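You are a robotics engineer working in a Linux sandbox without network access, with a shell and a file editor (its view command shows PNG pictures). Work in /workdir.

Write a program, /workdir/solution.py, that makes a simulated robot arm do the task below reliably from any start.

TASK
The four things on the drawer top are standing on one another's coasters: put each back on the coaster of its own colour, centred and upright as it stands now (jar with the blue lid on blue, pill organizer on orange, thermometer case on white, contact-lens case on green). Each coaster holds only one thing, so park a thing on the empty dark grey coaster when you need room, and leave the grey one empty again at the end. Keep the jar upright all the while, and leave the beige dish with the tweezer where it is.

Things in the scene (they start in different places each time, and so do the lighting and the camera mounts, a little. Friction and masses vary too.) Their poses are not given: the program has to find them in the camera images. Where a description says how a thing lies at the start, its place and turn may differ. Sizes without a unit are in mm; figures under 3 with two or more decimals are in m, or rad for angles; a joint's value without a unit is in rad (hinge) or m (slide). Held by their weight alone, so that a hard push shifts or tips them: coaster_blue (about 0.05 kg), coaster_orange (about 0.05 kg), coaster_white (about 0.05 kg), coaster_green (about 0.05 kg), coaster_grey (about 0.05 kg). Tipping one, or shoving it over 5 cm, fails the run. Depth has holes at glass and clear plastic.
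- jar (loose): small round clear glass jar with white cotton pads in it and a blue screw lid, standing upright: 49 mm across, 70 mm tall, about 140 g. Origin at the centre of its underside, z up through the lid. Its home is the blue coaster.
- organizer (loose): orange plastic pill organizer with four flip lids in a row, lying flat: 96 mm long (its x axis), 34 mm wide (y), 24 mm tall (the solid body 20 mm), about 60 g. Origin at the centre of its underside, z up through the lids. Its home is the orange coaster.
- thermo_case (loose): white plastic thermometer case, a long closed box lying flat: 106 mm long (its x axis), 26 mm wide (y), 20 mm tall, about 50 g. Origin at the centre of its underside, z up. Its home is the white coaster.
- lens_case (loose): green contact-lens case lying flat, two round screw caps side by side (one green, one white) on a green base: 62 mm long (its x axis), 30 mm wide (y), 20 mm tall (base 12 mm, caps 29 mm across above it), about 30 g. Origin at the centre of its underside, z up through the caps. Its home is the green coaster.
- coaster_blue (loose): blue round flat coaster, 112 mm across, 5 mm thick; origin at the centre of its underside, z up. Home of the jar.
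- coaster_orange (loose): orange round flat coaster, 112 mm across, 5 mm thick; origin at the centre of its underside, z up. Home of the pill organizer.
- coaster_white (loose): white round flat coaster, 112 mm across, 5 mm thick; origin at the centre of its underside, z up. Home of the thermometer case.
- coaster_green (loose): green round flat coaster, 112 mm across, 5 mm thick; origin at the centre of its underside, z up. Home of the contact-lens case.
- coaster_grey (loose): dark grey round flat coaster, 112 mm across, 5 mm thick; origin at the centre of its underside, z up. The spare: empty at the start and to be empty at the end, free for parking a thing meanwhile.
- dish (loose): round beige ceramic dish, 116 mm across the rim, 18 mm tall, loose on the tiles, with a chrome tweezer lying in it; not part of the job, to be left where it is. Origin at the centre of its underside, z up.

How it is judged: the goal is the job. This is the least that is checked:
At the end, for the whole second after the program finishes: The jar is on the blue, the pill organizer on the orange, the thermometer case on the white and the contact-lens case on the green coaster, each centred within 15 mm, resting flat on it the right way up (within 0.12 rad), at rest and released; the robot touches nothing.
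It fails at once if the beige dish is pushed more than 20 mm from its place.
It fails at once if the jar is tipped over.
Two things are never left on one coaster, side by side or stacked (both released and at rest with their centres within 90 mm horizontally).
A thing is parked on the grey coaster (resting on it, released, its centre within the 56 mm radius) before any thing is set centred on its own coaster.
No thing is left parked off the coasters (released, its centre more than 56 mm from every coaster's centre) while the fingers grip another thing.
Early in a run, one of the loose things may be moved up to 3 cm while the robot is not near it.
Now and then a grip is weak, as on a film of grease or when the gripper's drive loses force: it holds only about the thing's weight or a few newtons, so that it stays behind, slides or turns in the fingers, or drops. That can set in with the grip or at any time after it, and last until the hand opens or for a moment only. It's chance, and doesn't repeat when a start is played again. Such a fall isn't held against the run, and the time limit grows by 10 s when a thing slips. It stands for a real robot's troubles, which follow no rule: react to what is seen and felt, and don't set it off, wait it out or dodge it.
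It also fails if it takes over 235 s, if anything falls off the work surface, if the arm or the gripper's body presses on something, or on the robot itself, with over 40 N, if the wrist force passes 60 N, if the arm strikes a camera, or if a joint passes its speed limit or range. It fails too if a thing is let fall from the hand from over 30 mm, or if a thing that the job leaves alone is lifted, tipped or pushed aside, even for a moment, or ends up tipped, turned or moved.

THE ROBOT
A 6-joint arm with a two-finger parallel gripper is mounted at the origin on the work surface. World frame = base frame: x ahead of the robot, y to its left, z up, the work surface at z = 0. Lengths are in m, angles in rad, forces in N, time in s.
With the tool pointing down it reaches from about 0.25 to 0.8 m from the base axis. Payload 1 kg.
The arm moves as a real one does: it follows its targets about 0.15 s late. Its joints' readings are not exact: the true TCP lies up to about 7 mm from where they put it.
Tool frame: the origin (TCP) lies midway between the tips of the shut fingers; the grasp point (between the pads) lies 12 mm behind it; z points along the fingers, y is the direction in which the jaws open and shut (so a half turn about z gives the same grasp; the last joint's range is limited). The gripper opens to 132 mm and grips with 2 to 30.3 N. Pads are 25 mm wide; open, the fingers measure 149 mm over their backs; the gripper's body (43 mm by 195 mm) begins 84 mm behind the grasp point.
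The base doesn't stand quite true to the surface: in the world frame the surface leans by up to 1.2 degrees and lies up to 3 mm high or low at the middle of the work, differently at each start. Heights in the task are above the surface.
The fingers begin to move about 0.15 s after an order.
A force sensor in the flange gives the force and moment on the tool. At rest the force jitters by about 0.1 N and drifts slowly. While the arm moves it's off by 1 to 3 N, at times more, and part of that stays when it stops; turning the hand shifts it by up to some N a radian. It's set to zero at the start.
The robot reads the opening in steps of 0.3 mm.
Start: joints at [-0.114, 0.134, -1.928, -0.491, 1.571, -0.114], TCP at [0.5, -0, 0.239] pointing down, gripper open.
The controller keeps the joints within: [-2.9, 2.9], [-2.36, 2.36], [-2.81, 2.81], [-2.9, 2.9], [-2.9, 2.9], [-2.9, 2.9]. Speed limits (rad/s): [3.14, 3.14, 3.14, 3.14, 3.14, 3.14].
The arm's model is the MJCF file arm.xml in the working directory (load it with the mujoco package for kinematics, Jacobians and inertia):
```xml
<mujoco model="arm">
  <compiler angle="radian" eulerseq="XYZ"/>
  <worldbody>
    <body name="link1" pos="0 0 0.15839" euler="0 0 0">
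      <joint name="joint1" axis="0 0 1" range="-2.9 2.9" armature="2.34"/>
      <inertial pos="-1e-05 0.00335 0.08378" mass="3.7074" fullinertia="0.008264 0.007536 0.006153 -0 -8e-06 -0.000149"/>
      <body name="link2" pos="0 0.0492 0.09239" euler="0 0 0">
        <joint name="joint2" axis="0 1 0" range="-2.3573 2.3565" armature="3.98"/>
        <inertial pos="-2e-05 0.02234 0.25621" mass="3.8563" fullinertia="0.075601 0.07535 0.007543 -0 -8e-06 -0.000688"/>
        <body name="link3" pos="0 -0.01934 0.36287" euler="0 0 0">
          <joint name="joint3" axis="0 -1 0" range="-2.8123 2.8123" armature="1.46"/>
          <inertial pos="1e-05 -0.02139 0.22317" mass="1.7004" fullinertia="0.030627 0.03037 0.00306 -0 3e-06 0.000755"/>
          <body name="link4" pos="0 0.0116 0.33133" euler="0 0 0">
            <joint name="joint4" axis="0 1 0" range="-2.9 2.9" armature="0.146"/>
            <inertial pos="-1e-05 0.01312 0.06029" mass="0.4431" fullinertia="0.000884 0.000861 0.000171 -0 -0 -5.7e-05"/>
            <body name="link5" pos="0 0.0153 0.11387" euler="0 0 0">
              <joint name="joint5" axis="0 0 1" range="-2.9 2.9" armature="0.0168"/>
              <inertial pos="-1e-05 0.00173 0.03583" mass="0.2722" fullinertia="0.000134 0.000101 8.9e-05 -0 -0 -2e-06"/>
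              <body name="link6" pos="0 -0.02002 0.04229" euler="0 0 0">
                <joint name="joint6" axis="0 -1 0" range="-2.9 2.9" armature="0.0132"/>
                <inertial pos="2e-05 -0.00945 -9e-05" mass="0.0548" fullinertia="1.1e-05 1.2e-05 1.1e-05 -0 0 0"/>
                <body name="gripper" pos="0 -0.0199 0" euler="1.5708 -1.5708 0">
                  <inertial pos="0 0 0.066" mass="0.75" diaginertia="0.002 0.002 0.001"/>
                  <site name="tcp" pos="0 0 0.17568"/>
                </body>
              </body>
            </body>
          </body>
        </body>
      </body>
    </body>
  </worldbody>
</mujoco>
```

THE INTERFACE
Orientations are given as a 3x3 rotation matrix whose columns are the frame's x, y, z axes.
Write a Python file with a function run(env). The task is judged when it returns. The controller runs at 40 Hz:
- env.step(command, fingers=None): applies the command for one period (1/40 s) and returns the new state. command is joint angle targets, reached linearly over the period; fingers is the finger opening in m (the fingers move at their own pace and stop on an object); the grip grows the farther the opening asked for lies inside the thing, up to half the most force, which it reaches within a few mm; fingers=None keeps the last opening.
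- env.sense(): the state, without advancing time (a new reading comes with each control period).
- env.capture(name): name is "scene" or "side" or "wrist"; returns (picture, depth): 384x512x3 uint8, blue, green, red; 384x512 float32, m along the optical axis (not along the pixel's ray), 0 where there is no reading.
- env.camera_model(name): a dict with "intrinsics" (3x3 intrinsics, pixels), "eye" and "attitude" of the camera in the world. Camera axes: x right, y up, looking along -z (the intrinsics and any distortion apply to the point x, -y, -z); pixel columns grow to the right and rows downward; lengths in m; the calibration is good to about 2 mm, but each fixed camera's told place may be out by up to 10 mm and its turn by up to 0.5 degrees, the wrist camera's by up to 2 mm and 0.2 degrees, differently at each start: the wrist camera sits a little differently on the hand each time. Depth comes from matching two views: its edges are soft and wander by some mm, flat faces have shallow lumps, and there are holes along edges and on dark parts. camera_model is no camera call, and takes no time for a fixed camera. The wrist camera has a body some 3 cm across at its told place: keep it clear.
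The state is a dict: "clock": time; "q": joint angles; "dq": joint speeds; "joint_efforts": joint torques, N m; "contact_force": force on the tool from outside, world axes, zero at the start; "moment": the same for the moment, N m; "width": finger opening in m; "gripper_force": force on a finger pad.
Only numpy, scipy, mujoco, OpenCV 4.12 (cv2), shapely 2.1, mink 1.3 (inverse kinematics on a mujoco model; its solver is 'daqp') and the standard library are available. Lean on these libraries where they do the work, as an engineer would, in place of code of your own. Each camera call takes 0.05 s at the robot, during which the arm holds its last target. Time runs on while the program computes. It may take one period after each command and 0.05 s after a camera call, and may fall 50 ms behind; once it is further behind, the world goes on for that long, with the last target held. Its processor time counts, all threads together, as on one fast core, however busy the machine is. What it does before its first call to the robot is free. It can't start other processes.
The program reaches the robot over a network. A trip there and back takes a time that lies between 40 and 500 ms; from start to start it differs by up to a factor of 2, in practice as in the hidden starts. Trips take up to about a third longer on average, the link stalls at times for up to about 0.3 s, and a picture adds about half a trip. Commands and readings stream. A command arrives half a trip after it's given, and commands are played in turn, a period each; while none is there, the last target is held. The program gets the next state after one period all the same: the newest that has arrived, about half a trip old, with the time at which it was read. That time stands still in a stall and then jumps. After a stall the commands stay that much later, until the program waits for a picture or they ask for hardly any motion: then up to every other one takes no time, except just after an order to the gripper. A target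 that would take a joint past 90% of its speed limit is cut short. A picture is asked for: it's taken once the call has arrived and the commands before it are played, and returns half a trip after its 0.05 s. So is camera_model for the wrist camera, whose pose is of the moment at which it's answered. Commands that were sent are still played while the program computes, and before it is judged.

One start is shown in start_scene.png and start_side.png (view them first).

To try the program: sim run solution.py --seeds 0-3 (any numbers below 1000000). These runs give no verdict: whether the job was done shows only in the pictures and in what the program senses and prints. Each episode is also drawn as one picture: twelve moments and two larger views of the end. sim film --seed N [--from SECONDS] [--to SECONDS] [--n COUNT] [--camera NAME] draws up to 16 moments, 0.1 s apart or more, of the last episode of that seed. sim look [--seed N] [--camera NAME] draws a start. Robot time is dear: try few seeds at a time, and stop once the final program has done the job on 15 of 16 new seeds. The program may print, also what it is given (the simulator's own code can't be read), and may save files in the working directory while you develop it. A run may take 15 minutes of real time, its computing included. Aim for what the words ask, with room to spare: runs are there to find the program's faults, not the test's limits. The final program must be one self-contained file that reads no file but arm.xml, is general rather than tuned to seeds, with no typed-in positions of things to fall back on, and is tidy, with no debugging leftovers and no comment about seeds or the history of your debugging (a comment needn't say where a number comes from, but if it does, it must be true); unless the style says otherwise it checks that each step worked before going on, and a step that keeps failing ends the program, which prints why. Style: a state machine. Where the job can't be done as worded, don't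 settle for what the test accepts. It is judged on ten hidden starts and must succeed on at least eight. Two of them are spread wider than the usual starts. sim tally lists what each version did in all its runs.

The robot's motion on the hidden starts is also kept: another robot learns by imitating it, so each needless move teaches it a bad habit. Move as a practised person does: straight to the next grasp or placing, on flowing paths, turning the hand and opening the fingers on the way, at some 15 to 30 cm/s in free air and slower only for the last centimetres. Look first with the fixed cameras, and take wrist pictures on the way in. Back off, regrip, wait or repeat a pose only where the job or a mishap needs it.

View /workdir/start_scene.png

View /workdir/start_side.png

```bash
cd /workdir; ls -la; sim --help; sim run --help; sim look --help; sim film --help; nproc; python -V
```

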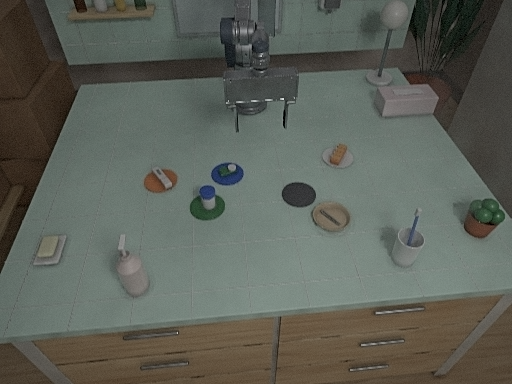

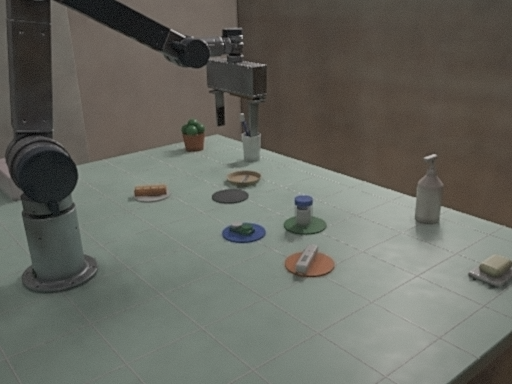

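```text
total 544
drwxr-xr-x  3 agent agent   4096 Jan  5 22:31 .
drwxr-xr-x 23 root  root    4096 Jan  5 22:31 ..
-rw-r--r--  1 agent agent   2076 Jan  1  1970 arm.xml
drwxr-xr-x  2 agent agent   4096 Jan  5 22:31 pics
-rw-r--r--  1 agent agent 281627 Jan  1  1970 start_scene.png
-rw-r--r--  1 agent agent 255601 Jan  1  1970 start_side.png
usage: sim [-h] {run,look,film,tally} ...

positional arguments:
  {run,look,film,tally}

options:
  -h, --help            show this help message and exit
usage: sim run [-h] [--seeds SEEDS] [--film] program

positional arguments:
  program

options:
  -h, --help     show this help message and exit
  --seeds SEEDS
  --film
usage: sim look [-h] [--seed SEED] [--camera CAMERA]

options:
  -h, --help       show this help message and exit
  --seed SEED
  --camera CAMERA
usage: sim film [-h] [--seed SEED] [--from START] [--to STOP] [--n N]
                [--camera CAMERA]

options:
  -h, --help       show this help message and exit
  --seed SEED
  --from START
  --to STOP
  --n N
  --camera CAMERA
4
Python 3.13.15
```

```bash
cd /workdir; mkdir -p data; cat > grab.py <<'E'
import numpy as np, pickle, time
def run(env):
    d={}
    s=env.sense(); print(s)
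    for n in ("scene","side","wrist"):
        d[n]=(env.capture(n),env.camera_model(n)); print(n,env.sense()['clock'],d[n][1])
    d['scene2']=(env.capture('scene'),env.camera_model('scene'))
    d['s']=env.sense()
    pickle.dump(d,open('data/g_%d.pkl'%(int(d['scene'][0][0].sum())%100000),'wb'))
    print(int(d['scene'][0][0].sum())%100000)
E
sim run grab.py --seeds 0-3; for s in 4 5 6 7; do sim look --seed $s; done; ls pics data
```

```text
seed 0: ran (2.72 s)
  peaks (forces smoothed over 0.04 s; joint_speed as a share of its limit): {'wrist_N': 0.03, 'joint_speed': 0.0}
  printed:
    {'clock': 0.0, 'q': array([-0.11381382,  0.13446321, -1.92829327, -0.49062116,  1.57080514,
           -0.11385643]), 'dq': array([ 0.00101582, -0.00077474,  0.00215148, -0.00122724, -0.00087415,
            0.00013693]), 'joint_efforts': array([-1.39351612e-01, -1.23499576e+01,  1.26208678e+01, -1.93216555e+00,
           -1.11660533e-02,  2.28846352e-03]), 'contact_force': array([0., 0., 0.]), 'moment': array([-6.58274861e-05, -9.26213760e-04,  5.60276336e-04]), 'gripper_force': 0.0, 'width': 0.131824}
    scene 0.2167 {'intrinsics': array([[384.38209606,   0.        , 255.4525243 ],
           [  0.        , 384.38209606, 191.02221584],
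           [  0.        ,   0.        ,   1.        ]]), 'eye': array([ 1.38351651, -0.10371289,  0.90741103]), 'attitude': array([[ 0.09914133, -0.71515857,  0.69189538],
           [ 0.99489523,  0.05808414, -0.08252095],
           [ 0.01882742,  0.69654465,  0.71726639]])}
    side 0.5583 {'intrinsics': array([[518.7468688 ,   0.        , 260.16922777],
           [  0.        , 518.7468688 , 195.91888585],
           [  0.        ,   0.        ,   1.        ]]), 'eye': array([-0.28642587, -1.09036959,  0.5246852 ]), 'attitude': array([[ 0.7827292 ,  0.21108194, -0.58547367],
           [-0.62236028,  0.26299556, -0.73722522],
           [-0.00163795,  0.94142326,  0.33722332]])}
    wrist 1.0333 {'intrinsics': array([[292.48215217,   0.        , 253.17924026],
           [  0.        , 292.48215217, 188.1292239 ],
           [  0.        ,   0.        ,   1.        ]]), 'eye': array([ 0.58005413, -0.00568839,  0.39433603]), 'attitude': array([[-1.91949666e-04,  9.56995339e-01,  2.90103231e-01],
           [-9.99999970e-01, -2.28042017e-04,  9.06073574e-05],
           [ 1.52866545e-04, -2.90103205e-01,  9.56995354e-01]])}
    94355
seed 1: ran (3.28 s)
  peaks (forces smoothed over 0.04 s; joint_speed as a share of its limit): {'wrist_N': 0.02, 'joint_speed': 0.0}
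  printed:
    {'clock': 0.0, 'q': array([-0.11379413,  0.13447788, -1.92932128, -0.49064656,  1.57080726,
           -0.11378696]), 'dq': array([-0.00035303,  0.00043987, -0.00163955, -0.00131254,  0.00222679,
            0.00200237]), 'joint_efforts': array([-1.97011781e-02, -1.66901351e+01,  9.59946606e+00, -1.94079684e+00,
            5.23549726e-03,  5.25852054e-03]), 'contact_force': array([0., 0., 0.]), 'moment': array([0.01073534, 0.00715648, 0.0040452 ]), 'gripper_force': 0.0, 'width': 0.131824}
    scene 0.3 {'intrinsics': array([[384.38209606,   0.        , 255.4525243 ],
           [  0.        , 384.38209606, 191.02221584],
           [  0.        ,   0.        ,   1.        ]]), 'eye': array([ 1.40189865, -0.11291204,  0.84987409]), 'attitude': array([[ 0.13029299, -0.68857203,  0.71336687],
           [ 0.9914574 ,  0.08613384, -0.09794482],
           [ 0.00599703,  0.72003439,  0.69391247]])}
    side 0.6917 {'intrinsics': array([[518.7468688 ,   0.        , 260.16922777],
           [  0.        , 518.7468688 , 195.91888585],
           [  0.        ,   0.        ,   1.        ]]), 'eye': array([-0.27771492, -1.0699422 ,  0.56350871]), 'attitude': array([[ 0.77300701,  0.2601098 , -0.57862168],
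           [-0.6332498 ,  0.26153007, -0.72842069],
           [-0.03814239,  0.92948637,  0.36687906]])}
    wrist 1.4083 {'intrinsics': array([[292.48215217,   0.        , 253.17924026],
           [  0.        , 292.48215217, 188.1292239 ],
           [  0.        ,   0.        ,   1.        ]]), 'eye': array([ 0.57980979, -0.00566603,  0.39374406]), 'attitude': array([[-1.98481110e-04,  9.56672515e-01,  2.91166036e-01],
           [-9.99999980e-01, -1.98950899e-04, -2.79917585e-05],
           [ 3.11487985e-05, -2.91166035e-01,  9.56672535e-01]])}
    31376
seed 2: ran (2.89 s)
  peaks (forces smoothed over 0.04 s; joint_speed as a share of its limit): {'wrist_N': 0.04, 'joint_speed': 0.0}
  printed:
    {'clock': 0.0, 'q': array([-0.11375063,  0.13449058, -1.92831491, -0.49062508,  1.57078517,
           -0.11376582]), 'dq': array([-0.00076104, -0.00110537,  0.00576496, -0.00054026,  0.0002637 ,
           -0.00151427]), 'joint_efforts': array([-1.67918541e-01, -1.24177042e+01,  1.26022692e+01, -1.93033953e+00,
           -1.29740497e-02, -4.02745795e-03]), 'contact_force': array([0., 0., 0.]), 'moment': array([-0.0001648 ,  0.00155961,  0.00117609]), 'gripper_force': 0.0, 'width': 0.131824}
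    scene 0.2333 {'intrinsics': array([[384.38209606,   0.        , 255.4525243 ],
           [  0.        , 384.38209606, 191.02221584],
           [  0.        ,   0.        ,   1.        ]]), 'eye': array([ 1.3980881 , -0.09655422,  0.88906998]), 'attitude': array([[ 0.09468603, -0.7143339 ,  0.69336977],
           [ 0.99550549,  0.06665641, -0.06727366],
           [ 0.00183832,  0.69662329,  0.71743475]])}
    side 0.575 {'intrinsics': array([[518.7468688 ,   0.        , 260.16922777],
           [  0.        , 518.7468688 , 195.91888585],
           [  0.        ,   0.        ,   1.        ]]), 'eye': array([-0.29151798, -1.07194853,  0.55281046]), 'attitude': array([[ 0.7726918 ,  0.21858645, -0.59595918],
           [-0.6347593 ,  0.27389451, -0.72253888],
           [ 0.00529274,  0.9365905 ,  0.35038582]])}
    wrist 1.1417 {'intrinsics': array([[292.48215217,   0.        , 253.17924026],
           [  0.        , 292.48215217, 188.1292239 ],
           [  0.        ,   0.        ,   1.        ]]), 'eye': array([ 0.58005706, -0.00568984,  0.39433086]), 'attitude': array([[-1.90369006e-04,  9.56995175e-01,  2.90103773e-01],
           [-9.99999970e-01, -2.26051072e-04,  8.94879248e-05],
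           [ 1.51217781e-04, -2.90103747e-01,  9.56995190e-01]])}
    87845
seed 3: ran (2.88 s)
  peaks (forces smoothed over 0.04 s; joint_speed as a share of its limit): {'wrist_N': 0.01, 'joint_speed': 0.0}
  printed:
    {'clock': 0.0, 'q': array([-0.11378402,  0.1344973 , -1.92931514, -0.49062957,  1.57084669,
           -0.1138007 ]), 'dq': array([-0.00098282,  0.00114875,  0.00035479,  0.00205381, -0.00012237,
           -0.0014041 ]), 'joint_efforts': array([-2.68093297e-02, -1.74490454e+01,  9.42633310e+00, -1.91051195e+00,
           -5.73820176e-03, -7.69397651e-04]), 'contact_force': array([0., 0., 0.]), 'moment': array([-0.00845134,  0.00132371,  0.00644267]), 'gripper_force': 0.0, 'width': 0.131824}
    scene 0.2417 {'intrinsics': array([[384.38209606,   0.        , 255.4525243 ],
           [  0.        , 384.38209606, 191.02221584],
           [  0.        ,   0.        ,   1.        ]]), 'eye': array([ 1.38395462, -0.10392079,  0.90315264]), 'attitude': array([[ 1.00525354e-01, -7.27163550e-01,  6.79063933e-01],
           [ 9.94934009e-01,  7.27945999e-02, -6.93344350e-02],
           [ 9.85286563e-04,  6.82593670e-01,  7.30797449e-01]])}
    side 0.6 {'intrinsics': array([[518.7468688 ,   0.        , 260.16922777],
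           [  0.        , 518.7468688 , 195.91888585],
           [  0.        ,   0.        ,   1.        ]]), 'eye': array([-0.31753299, -1.05978679,  0.5106766 ]), 'attitude': array([[ 0.77177205,  0.18853031, -0.607309  ],
           [-0.63532911,  0.26904296, -0.72385966],
           [ 0.02692273,  0.94449574,  0.32741863]])}
    wrist 1.1417 {'intrinsics': array([[292.48215217,   0.        , 253.17924026],
           [  0.        , 292.48215217, 188.1292239 ],
           [  0.        ,   0.        ,   1.        ]]), 'eye': array([ 0.57981744, -0.00566578,  0.3937404 ]), 'attitude': array([[-1.98212294e-04,  9.56671421e-01,  2.91169628e-01],
           [-9.99999980e-01, -1.97395408e-04, -3.21796771e-05],
           [ 2.66901701e-05, -2.91169629e-01,  9.56671441e-01]])}
    32090
4 run
picture: /workdir/pics/look_1.png
picture: /workdir/pics/look_2.png
picture: /workdir/pics/look_3.png
picture: /workdir/pics/look_4.png
data:
g_31376.pkl
g_32090.pkl
g_87845.pkl
g_94355.pkl

pics:
look_1.png
look_2.png
look_3.png
look_4.png
```

```bash
cd /workdir; mv data/g_94355.pkl data/g0.pkl; mv data/g_31376.pkl data/g1.pkl; mv data/g_87845.pkl data/g2.pkl; mv data/g_32090.pkl data/g3.pkl
cat > v.py <<'E'
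import pickle,cv2,numpy as np
for i in range(4):
    d=pickle.load(open(f'data/g{i}.pkl','rb'))
    rows=[np.hstack([d[n][0][0] for n in ('scene','side','wrist')]),
     np.hstack([cv2.applyColorMap((d[n][0][1]*k%256).astype(np.uint8),cv2.COLORMAP_JET)*(d[n][0][1]>0)[...,None].astype(np.uint8) for n,k in (('scene',600),('side',600),('wrist',1500))])]
    cv2.imwrite(f'pics/g{i}.png',np.vstack(rows))
L=[cv2.imread(f'pics/look_{i}.png') for i in range(1,5)];print(L[0].shape)
cv2.imwrite('pics/l.png',np.vstack([np.hstack(L[:2]),np.hstack(L[2:])]))
E
python v.py
```

View /workdir/pics/g0.png

View /workdir/pics/g1.png

View /workdir/pics/l.png

```text
(384, 512, 3)
```

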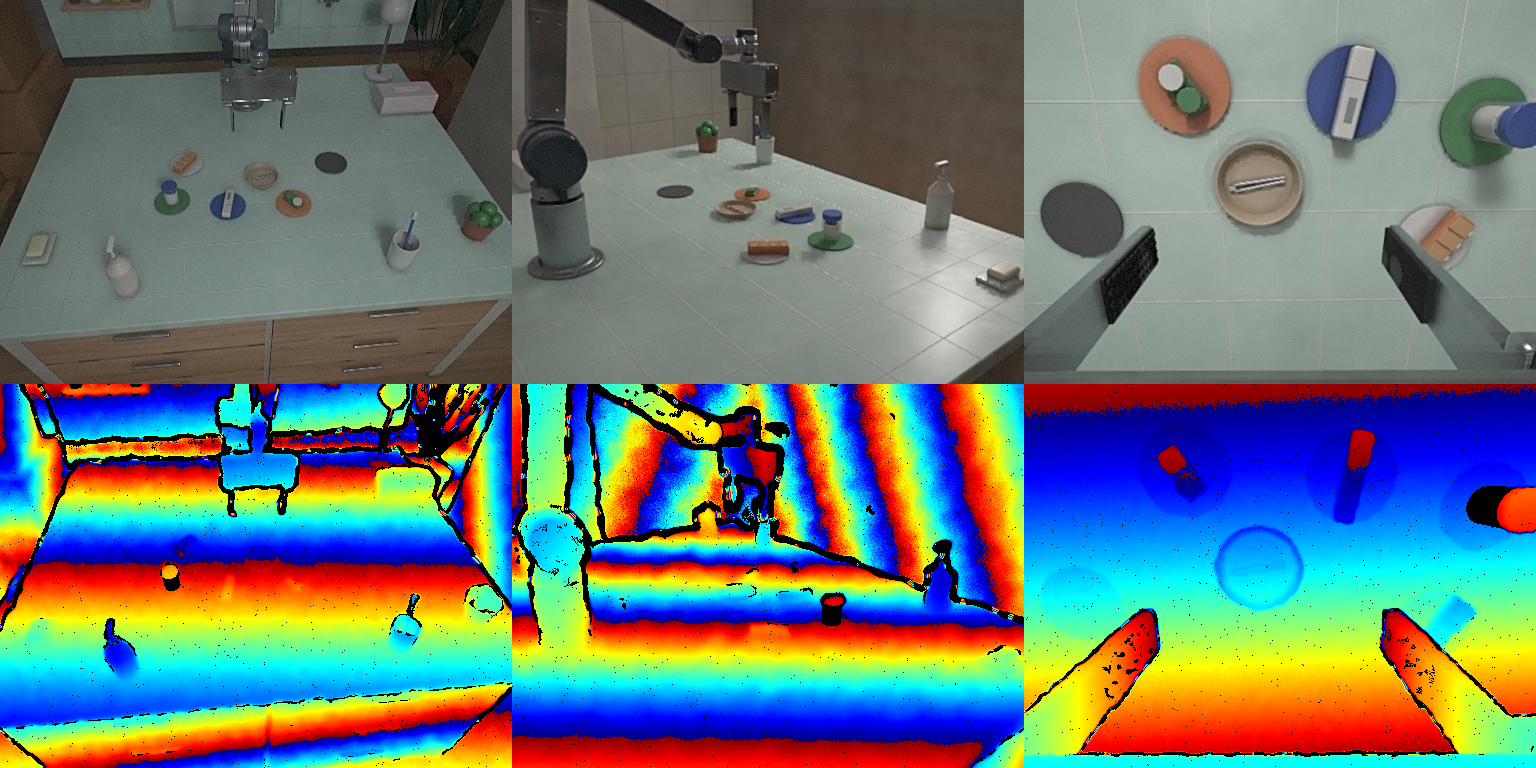

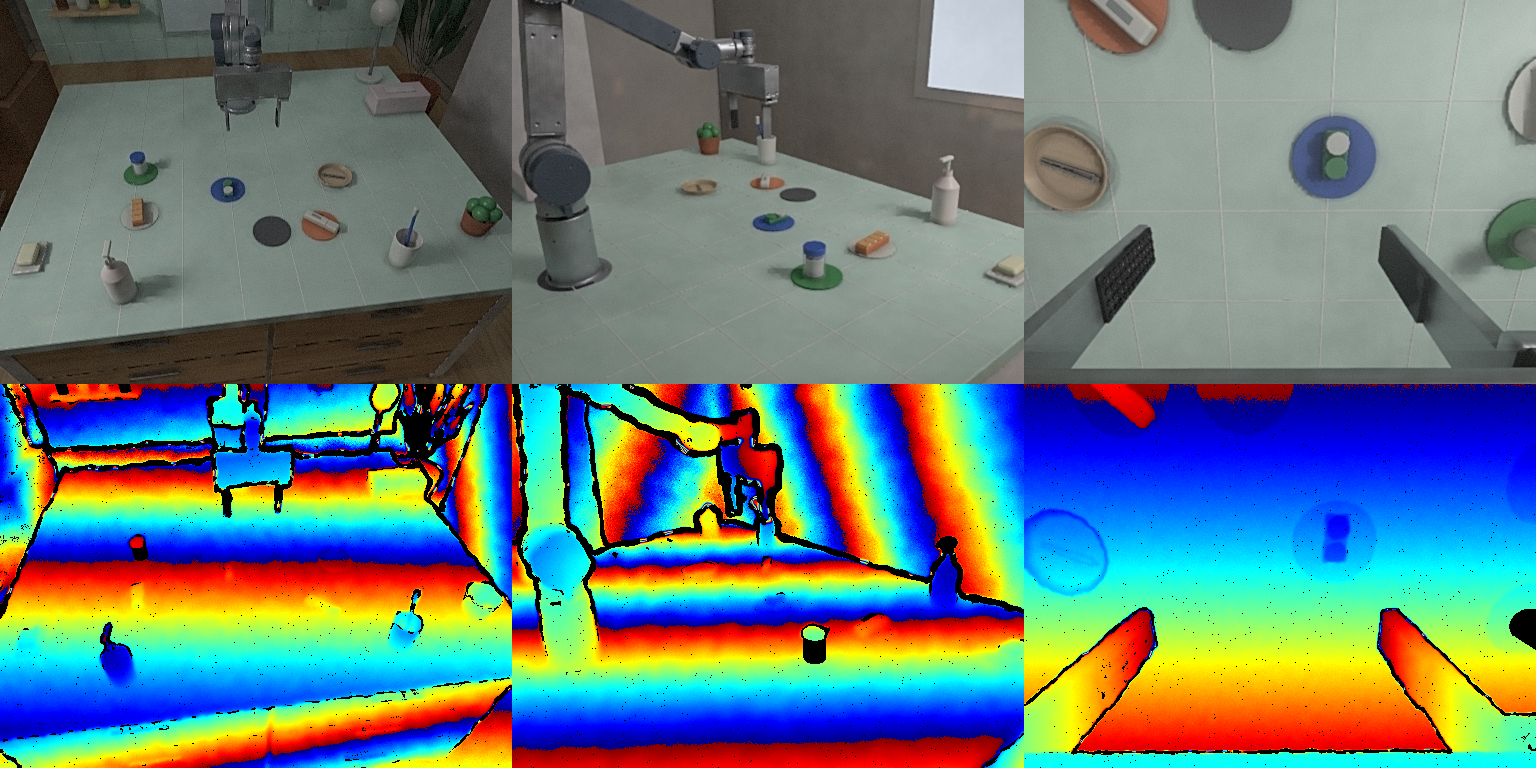

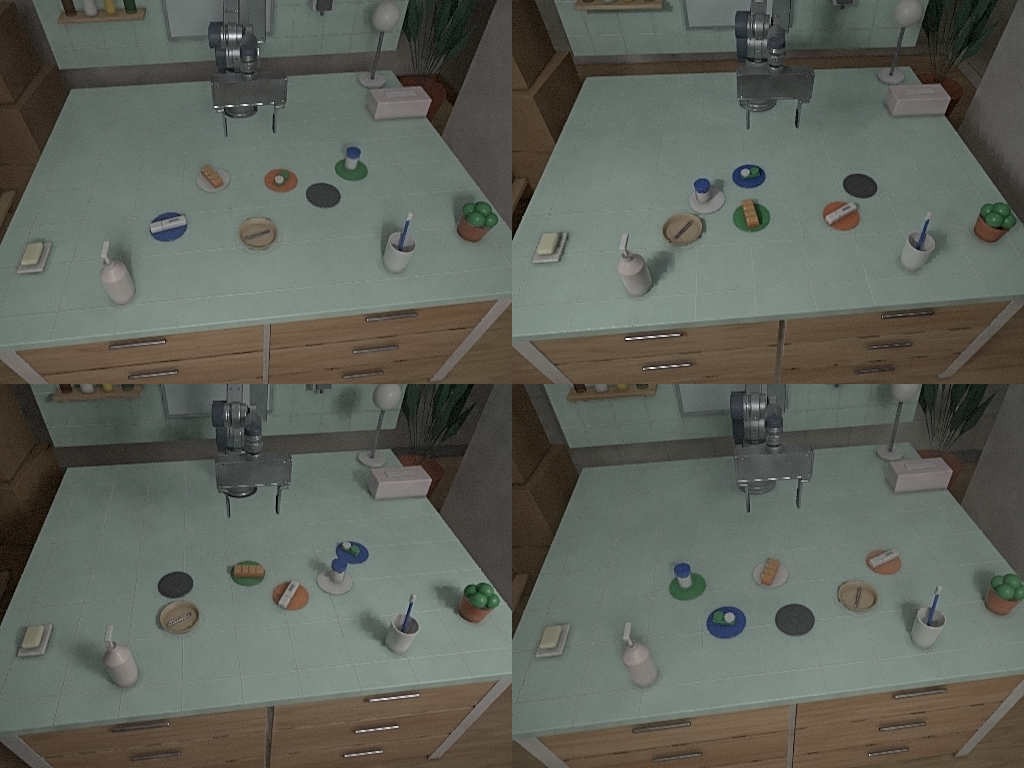

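```bash
cd /workdir; cat > v.py <<'E'
import pickle,cv2,numpy as np,mujoco
np.set_printoptions(precision=4,suppress=True)
m=mujoco.MjModel.from_xml_path('arm.xml');D=mujoco.MjData(m)
out=[];W=[]
for i in range(4):
    d=pickle.load(open(f'data/g{i}.pkl','rb'))
    D.qpos[:]=d['s']['q'];mujoco.mj_kinematics(m,D);R=D.site_xmat[0].reshape(3,3);c=d['wrist'][1]
    print(D.site_xpos[0],R.ravel(),R.T@(c['eye']-D.site_xpos[0]),(R.T@c['attitude']).ravel())
    row=[]
    for n in ('scene','side','wrist'):
        (im,z),c=d[n];K=c['intrinsics'];A=c['attitude']@np.diag([1,-1,-1])
        v,u=np.mgrid[:384,:512];P=c['eye']+(np.dstack([u,v,np.ones_like(u)])@np.linalg.inv(K).T@A.T)*z[...,None]
        k=(z>0)&(abs(P[...,2])<.04)&(P[...,0]>.25)&(P[...,0]<.8)&(abs(P[...,1])<.45);Q=P[k];X=np.c_[Q[:,:2],np.ones(len(Q))];w=np.ones(len(Q),bool)
        for t in range(6):
            a=np.linalg.lstsq(X[w],Q[w,2])[0];r=Q[:,2]-X@a;s=1.48*np.median(abs(r));w=abs(r)<2*s
        tab=np.median(im[k][w],0);print(n,a,s,tab)
        h=P[...,2]-P[...,:2]@a[:2]-a[2]
        x,y=np.meshgrid(np.arange(.8,.25,-.002),np.arange(.45,-.45,-.002),indexing='ij')
        G=(np.dstack([x,y,a[0]*x+a[1]*y+a[2]+.005])-c['eye'])@A@K.T
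        mp=(G[...,:2]/G[...,2:]).astype(np.float32)
        o=cv2.remap(im,mp,None,cv2.INTER_LINEAR);row.append(np.clip(o/tab*[150,160,140],0,255).astype(np.uint8))
        hc=cv2.applyColorMap(np.clip((h+.003)*7000,0,255).astype(np.uint8),cv2.COLORMAP_JET)*(z>0)[...,None].astype(np.uint8)
        if n=='scene': row.append(cv2.remap(hc,mp,None,cv2.INTER_LINEAR))
        if n=='wrist': W.append(np.vstack([im,hc]))
    out.append(np.hstack(row))
cv2.imwrite('pics/o.png',np.vstack(out));cv2.imwrite('pics/w.png',np.hstack(W))
E
python v.py
```

View /workdir/pics/o.png

View /workdir/pics/w.png

```text
[0.4998 0.     0.2381] [ 1.     -0.     -0.0013 -0.     -1.      0.0001 -0.0013 -0.0001 -1.    ] [ 0.08    0.0057 -0.1563] [-0.0002  0.9574  0.2889  1.      0.0003 -0.0002 -0.0003  0.2889 -0.9574]
scene [-0.0068  0.0168  0.02  ] 0.0031022790518267195 [117. 123. 109.]
side [-0.0074  0.0141 -0.0006] 0.003322067055889305 [139. 148. 139.]
wrist [0.0107 0.0148 0.0027] 0.0011329724967242202 [157. 166. 152.]
[0.4994 0.     0.2376] [ 1.      0.     -0.0023  0.     -1.      0.0002 -0.0023 -0.0002 -1.    ] [ 0.08    0.0057 -0.1563] [-0.0002  0.9574  0.2889  1.      0.0003 -0.0002 -0.0003  0.2889 -0.9574]
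scene [-0.0117  0.0027 -0.0025] 0.0031808712390915647 [122. 129. 116.]
side [-0.0167 -0.0025  0.0025] 0.003393988260987175 [137. 146. 134.]
wrist [-0.0058  0.0005  0.0073] 0.0010404757306823797 [156. 164. 151.]
[0.4998 0.     0.2381] [ 1.      0.     -0.0012  0.     -1.      0.0002 -0.0012 -0.0002 -1.    ] [ 0.08    0.0057 -0.1563] [-0.0002  0.9574  0.2889  1.      0.0003 -0.0003 -0.0003  0.2889 -0.9574]
scene [ 0.0031  0.0215 -0.0035] 0.003164217023620484 [115. 122. 110.]
side [0.0128 0.0186 0.0008] 0.0033331970146602704 [143. 154. 145.]
wrist [ 0.0152  0.013  -0.0033] 0.0011603563612265291 [164. 174. 159.]
[0.4994 0.     0.2376] [ 1.     -0.     -0.0023 -0.     -1.      0.0003 -0.0023 -0.0003 -1.    ] [ 0.08    0.0057 -0.1563] [-0.0002  0.9573  0.289   1.      0.0003 -0.0002 -0.0003  0.289  -0.9573]
scene [ 0.0242  0.0035 -0.0169] 0.0032570658584856597 [112. 121. 108.]
side [ 0.0239  0.0002 -0.0216] 0.0028983688427063224 [138. 147. 134.]
wrist [ 0.0306  0.0082 -0.0115] 0.0011347255500711985 [145. 153. 141.]
```

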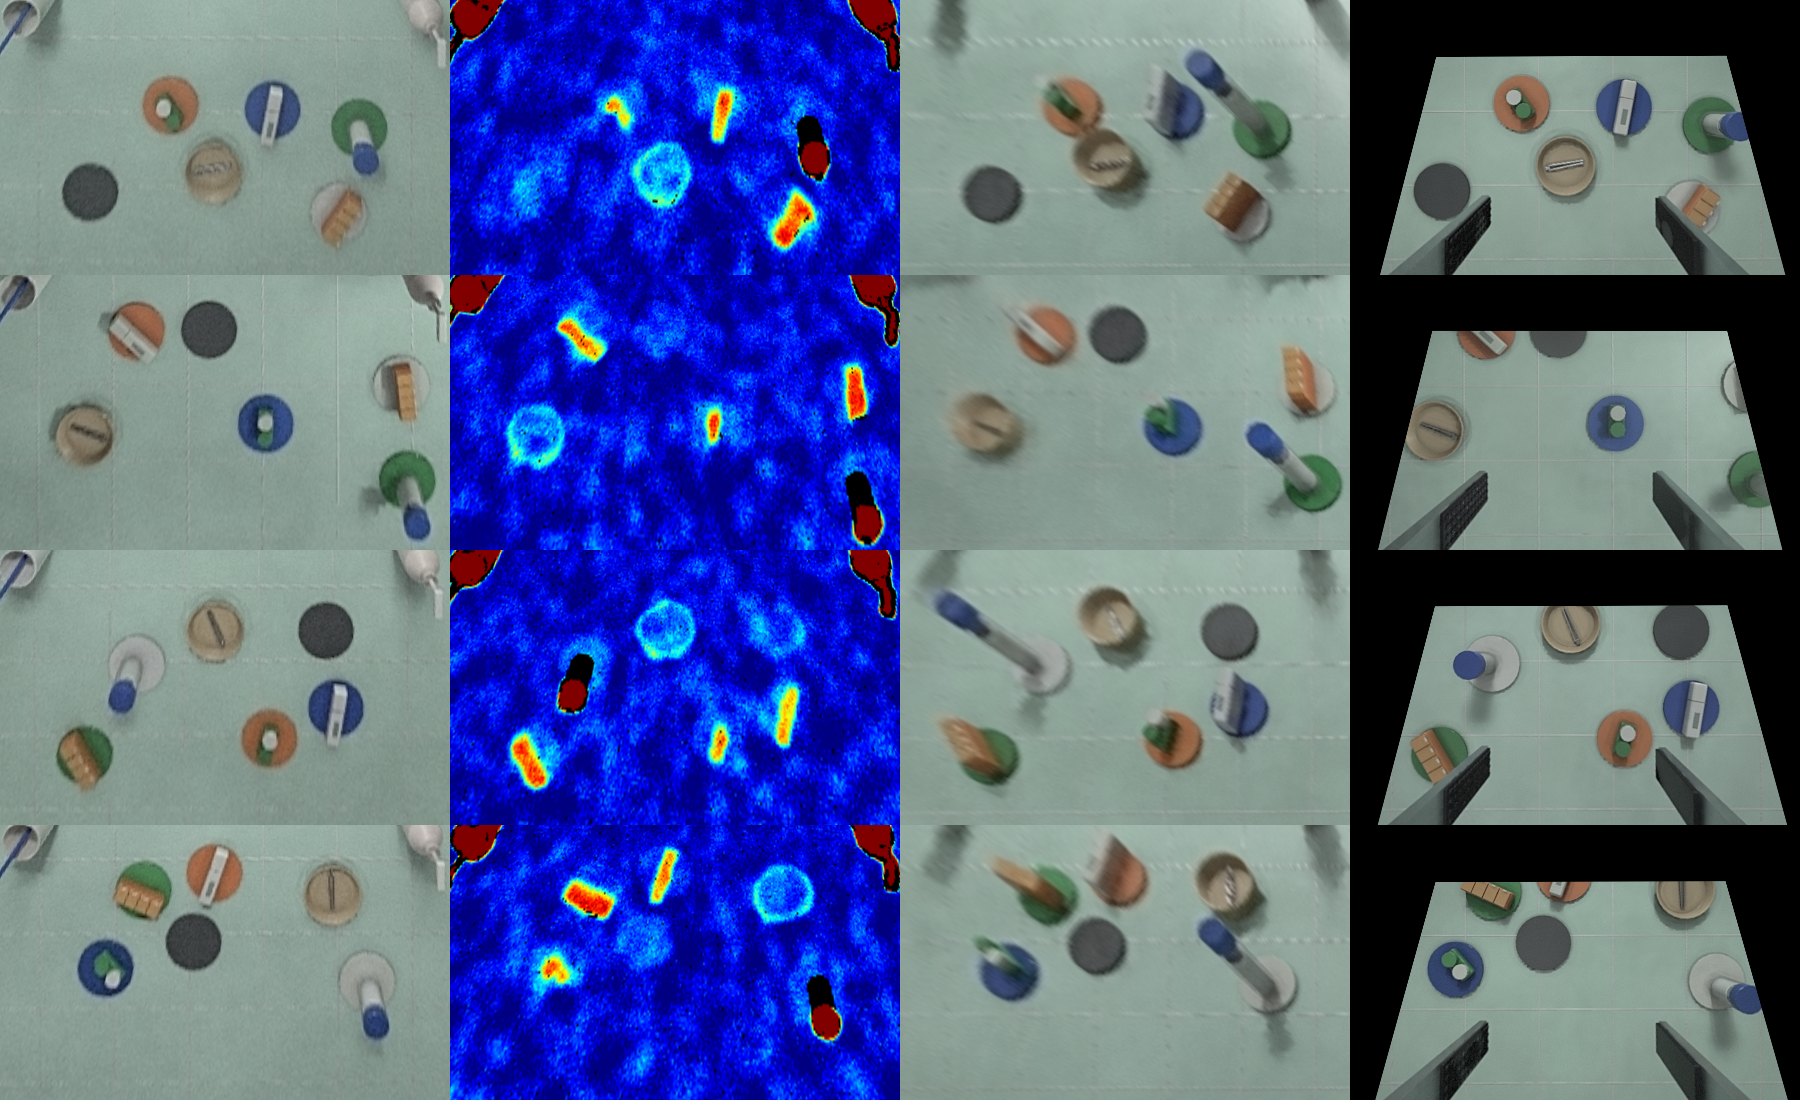

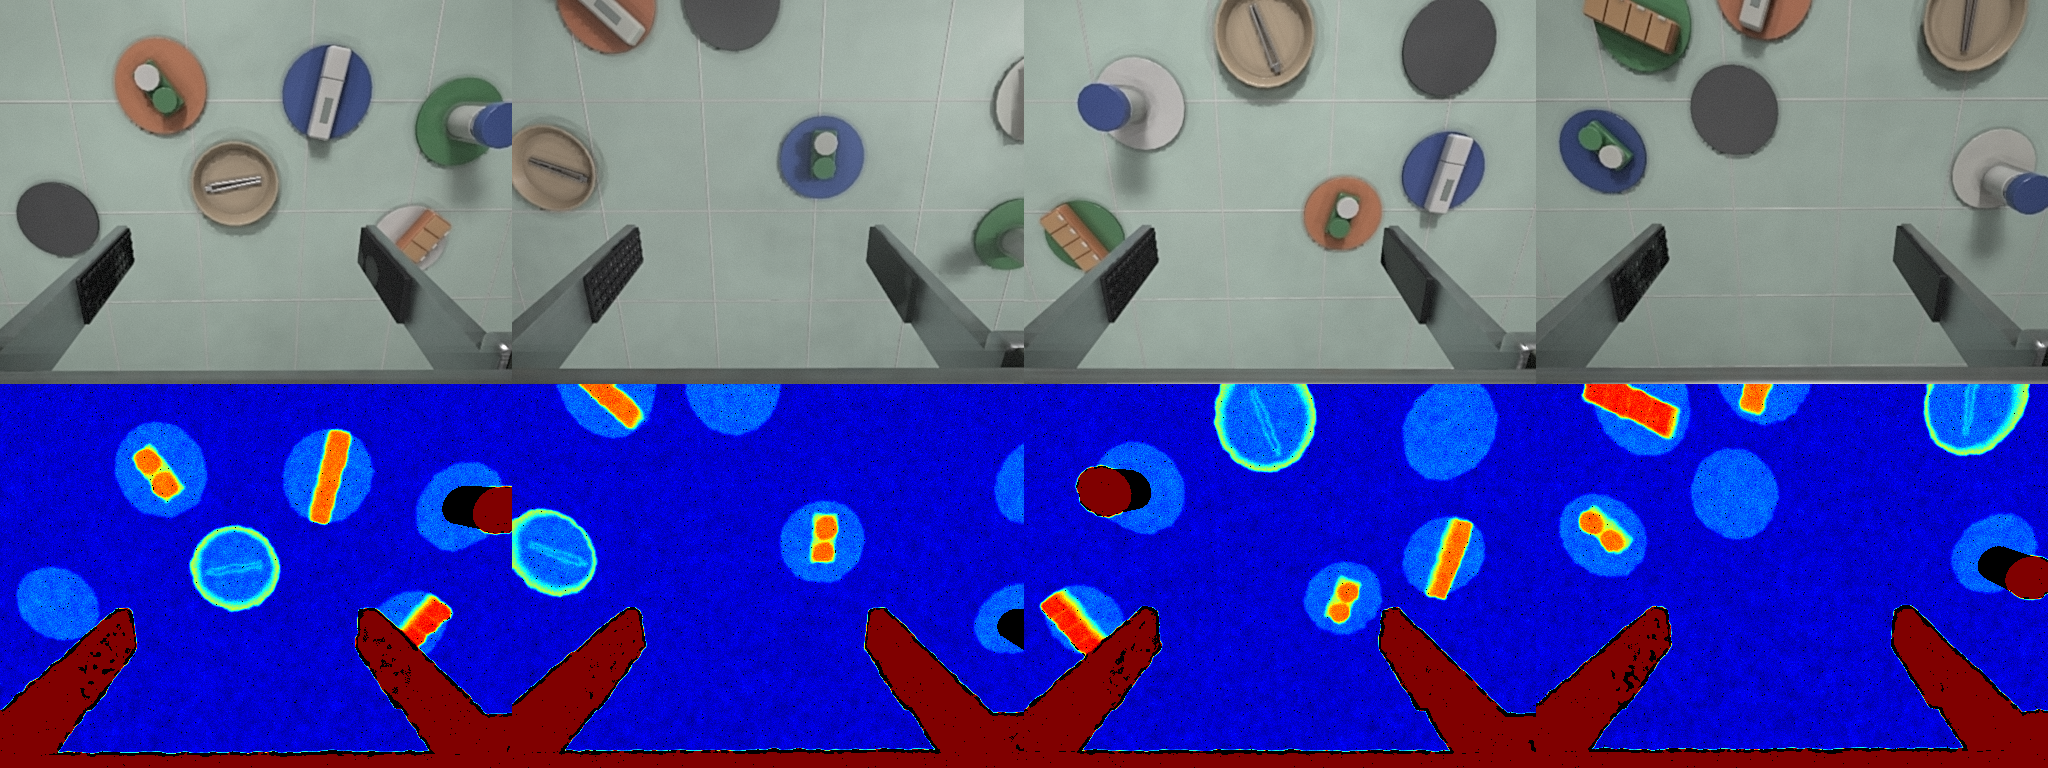

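```bash
cd /workdir; cat > c.py <<'E'
import cv2,numpy as np,pickle
np.set_printoptions(precision=3,suppress=True)
o=cv2.imread('pics/o.png').astype(float)/[150,160,140]
S={'blue':[(255,108),(1605,105),(250,420),(1598,422),(320,705),(1590,705),(90,972),(1440,978),(1190,430)],
'orange':[(185,95),(1535,95),(150,320),(1497,337),(252,735),(1610,730),(232,880),(1060,325)],
'white':[(322,205),(1678,195),(385,380),(150,660),(1505,660),(360,968),(1708,968),(1055,668)],
'green':[(355,108),(1700,112),(390,475),(1722,475),(100,745),(1457,745),(155,873),(1325,485)],
'grey':[(90,190),(1442,190),(208,328),(1558,342),(325,630),(1680,630),(192,940),(1543,942)],
'dish':[(212,158),(1565,150),(85,420),(1445,415),(205,632),(1558,625),(320,893),(1675,898)],
'org':[(345,210),(1705,203),(405,385),(75,755),(1430,752),(140,900)],'lid':[(365,160),(1468,665),(122,697)],'thermo':[(274,98),(1627,90),(1611,692)],'lens':[(1523,110),(1617,432),(265,438)]}
for k,v in S.items():
    print(k)
    for x,y in v:
        b,g,r=np.log(o[y-2:y+3,x-2:x+3].reshape(-1,3)).T;F=np.c_[r-g,b-g,g];print('  ',F.mean(0),F.std(0))
for i in range(4):
    d=pickle.load(open(f'data/g{i}.pkl','rb'));z=d['wrist'][0][1];f=lambda a:np.median(a[a>0]);print(f(z[376:,200:300]),f(z[340:350,60:70]),z[z>0].min())
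E
python c.py
```

```text
blue
   [-0.122  0.505 -0.67 ] [0.011 0.013 0.025]
   [-0.112  0.512 -0.688] [0.012 0.006 0.014]
   [-0.254  0.661 -1.131] [0.019 0.029 0.078]
   [-0.084  0.403 -0.665] [0.009 0.022 0.064]
   [-0.188  0.672 -0.944] [0.014 0.017 0.039]
   [0.001 0.001 0.037] [0.003 0.003 0.009]
   [-0.321  0.596 -1.004] [0.055 0.056 0.05 ]
   [-0.141  0.52  -0.851] [0.009 0.016 0.033]
   [-0.245  0.558 -0.667] [0.013 0.012 0.019]
orange
   [ 0.479 -0.23  -0.373] [0.008 0.009 0.018]
   [ 0.479 -0.201 -0.399] [0.005 0.009 0.016]
   [ 0.56  -0.236 -0.459] [0.009 0.011 0.022]
   [ 0.194 -0.035 -0.197] [0.122 0.056 0.274]
   [ 0.568 -0.325 -0.572] [0.007 0.015 0.038]
   [ 0.496 -0.22  -0.516] [0.01  0.009 0.033]
   [ 0.593 -0.291 -0.426] [0.007 0.011 0.016]
   [ 0.54  -0.236 -0.412] [0.004 0.009 0.012]
white
   [ 0.129  0.031 -0.032] [0.004 0.005 0.022]
   [0.117 0.032 0.008] [0.003 0.003 0.011]
   [ 0.101  0.001 -0.424] [0.005 0.004 0.058]
   [0.111 0.054 0.012] [0.003 0.003 0.014]
   [0.102 0.045 0.014] [0.003 0.004 0.009]
   [0.108 0.025 0.024] [0.004 0.005 0.011]
   [ 0.088  0.019 -0.009] [0.004 0.005 0.011]
   [0.1   0.046 0.04 ] [0.003 0.002 0.011]
green
   [-0.254 -0.224 -0.353] [0.013 0.009 0.023]
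   [-0.303 -0.274 -0.447] [0.022 0.018 0.034]
   [-0.441 -0.371 -0.53 ] [0.026 0.021 0.059]
   [-0.008 -0.001 -0.016] [0.003 0.002 0.021]
   [-0.362 -0.354 -0.48 ] [0.019 0.015 0.024]
   [-0.268 -0.251 -0.43 ] [0.008 0.006 0.015]
   [-0.401 -0.365 -0.231] [0.014 0.019 0.015]
   [-0.423 -0.355 -0.384] [0.041 0.025 0.018]
grey
   [ 0.064  0.065 -0.762] [0.005 0.006 0.037]
   [ 0.088  0.06  -0.844] [0.007 0.007 0.022]
   [ 0.095  0.09  -0.842] [0.01  0.008 0.041]
   [ 0.078  0.053 -0.688] [0.006 0.007 0.012]
   [ 0.097  0.091 -0.931] [0.01  0.012 0.048]
   [ 0.096  0.079 -0.809] [0.007 0.005 0.021]
   [ 0.097  0.09  -0.91 ] [0.013 0.01  0.043]
   [ 0.087  0.061 -0.701] [0.006 0.006 0.024]
dish
   [ 0.193 -0.096 -0.214] [0.006 0.008 0.013]
   [ 0.195 -0.101 -0.207] [0.004 0.005 0.021]
   [ 0.21  -0.11  -0.234] [0.004 0.012 0.011]
   [ 0.194 -0.109 -0.314] [0.004 0.006 0.028]
   [ 0.224 -0.127 -0.164] [0.006 0.008 0.019]
   [ 0.198 -0.101 -0.145] [0.003 0.004 0.014]
   [ 0.223 -0.125 -0.181] [0.005 0.007 0.011]
   [ 0.195 -0.105 -0.228] [0.004 0.005 0.016]
org
   [ 0.38  -0.268 -0.418] [0.021 0.025 0.069]
   [ 0.345 -0.245 -0.396] [0.031 0.038 0.139]
   [ 0.379 -0.349 -0.283] [0.015 0.028 0.06 ]
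   [ 0.374 -0.297 -0.412] [0.02  0.049 0.094]
   [ 0.283 -0.163 -0.254] [0.047 0.064 0.111]
   [ 0.398 -0.315 -0.317] [0.031 0.058 0.106]
lid
   [-0.159  0.517 -0.742] [0.011 0.013 0.029]
   [-0.104  0.55  -0.809] [0.007 0.012 0.023]
   [-0.153  0.628 -0.826] [0.017 0.019 0.043]
thermo
   [0.095 0.048 0.027] [0.006 0.006 0.013]
   [0.104 0.035 0.011] [0.003 0.003 0.007]
   [0.017 0.01  0.045] [0.017 0.008 0.013]
lens
   [-0.29  -0.259 -0.349] [0.01  0.006 0.016]
   [-0.257 -0.197 -0.345] [0.006 0.01  0.01 ]
   [-0.375 -0.245 -0.415] [0.02  0.031 0.026]
0.0651726 0.11258874 0.06263304
0.06501522 0.11665876 0.06194775
0.06569418 0.113396585 0.06284844
0.063516274 0.11364617 0.060997706
```

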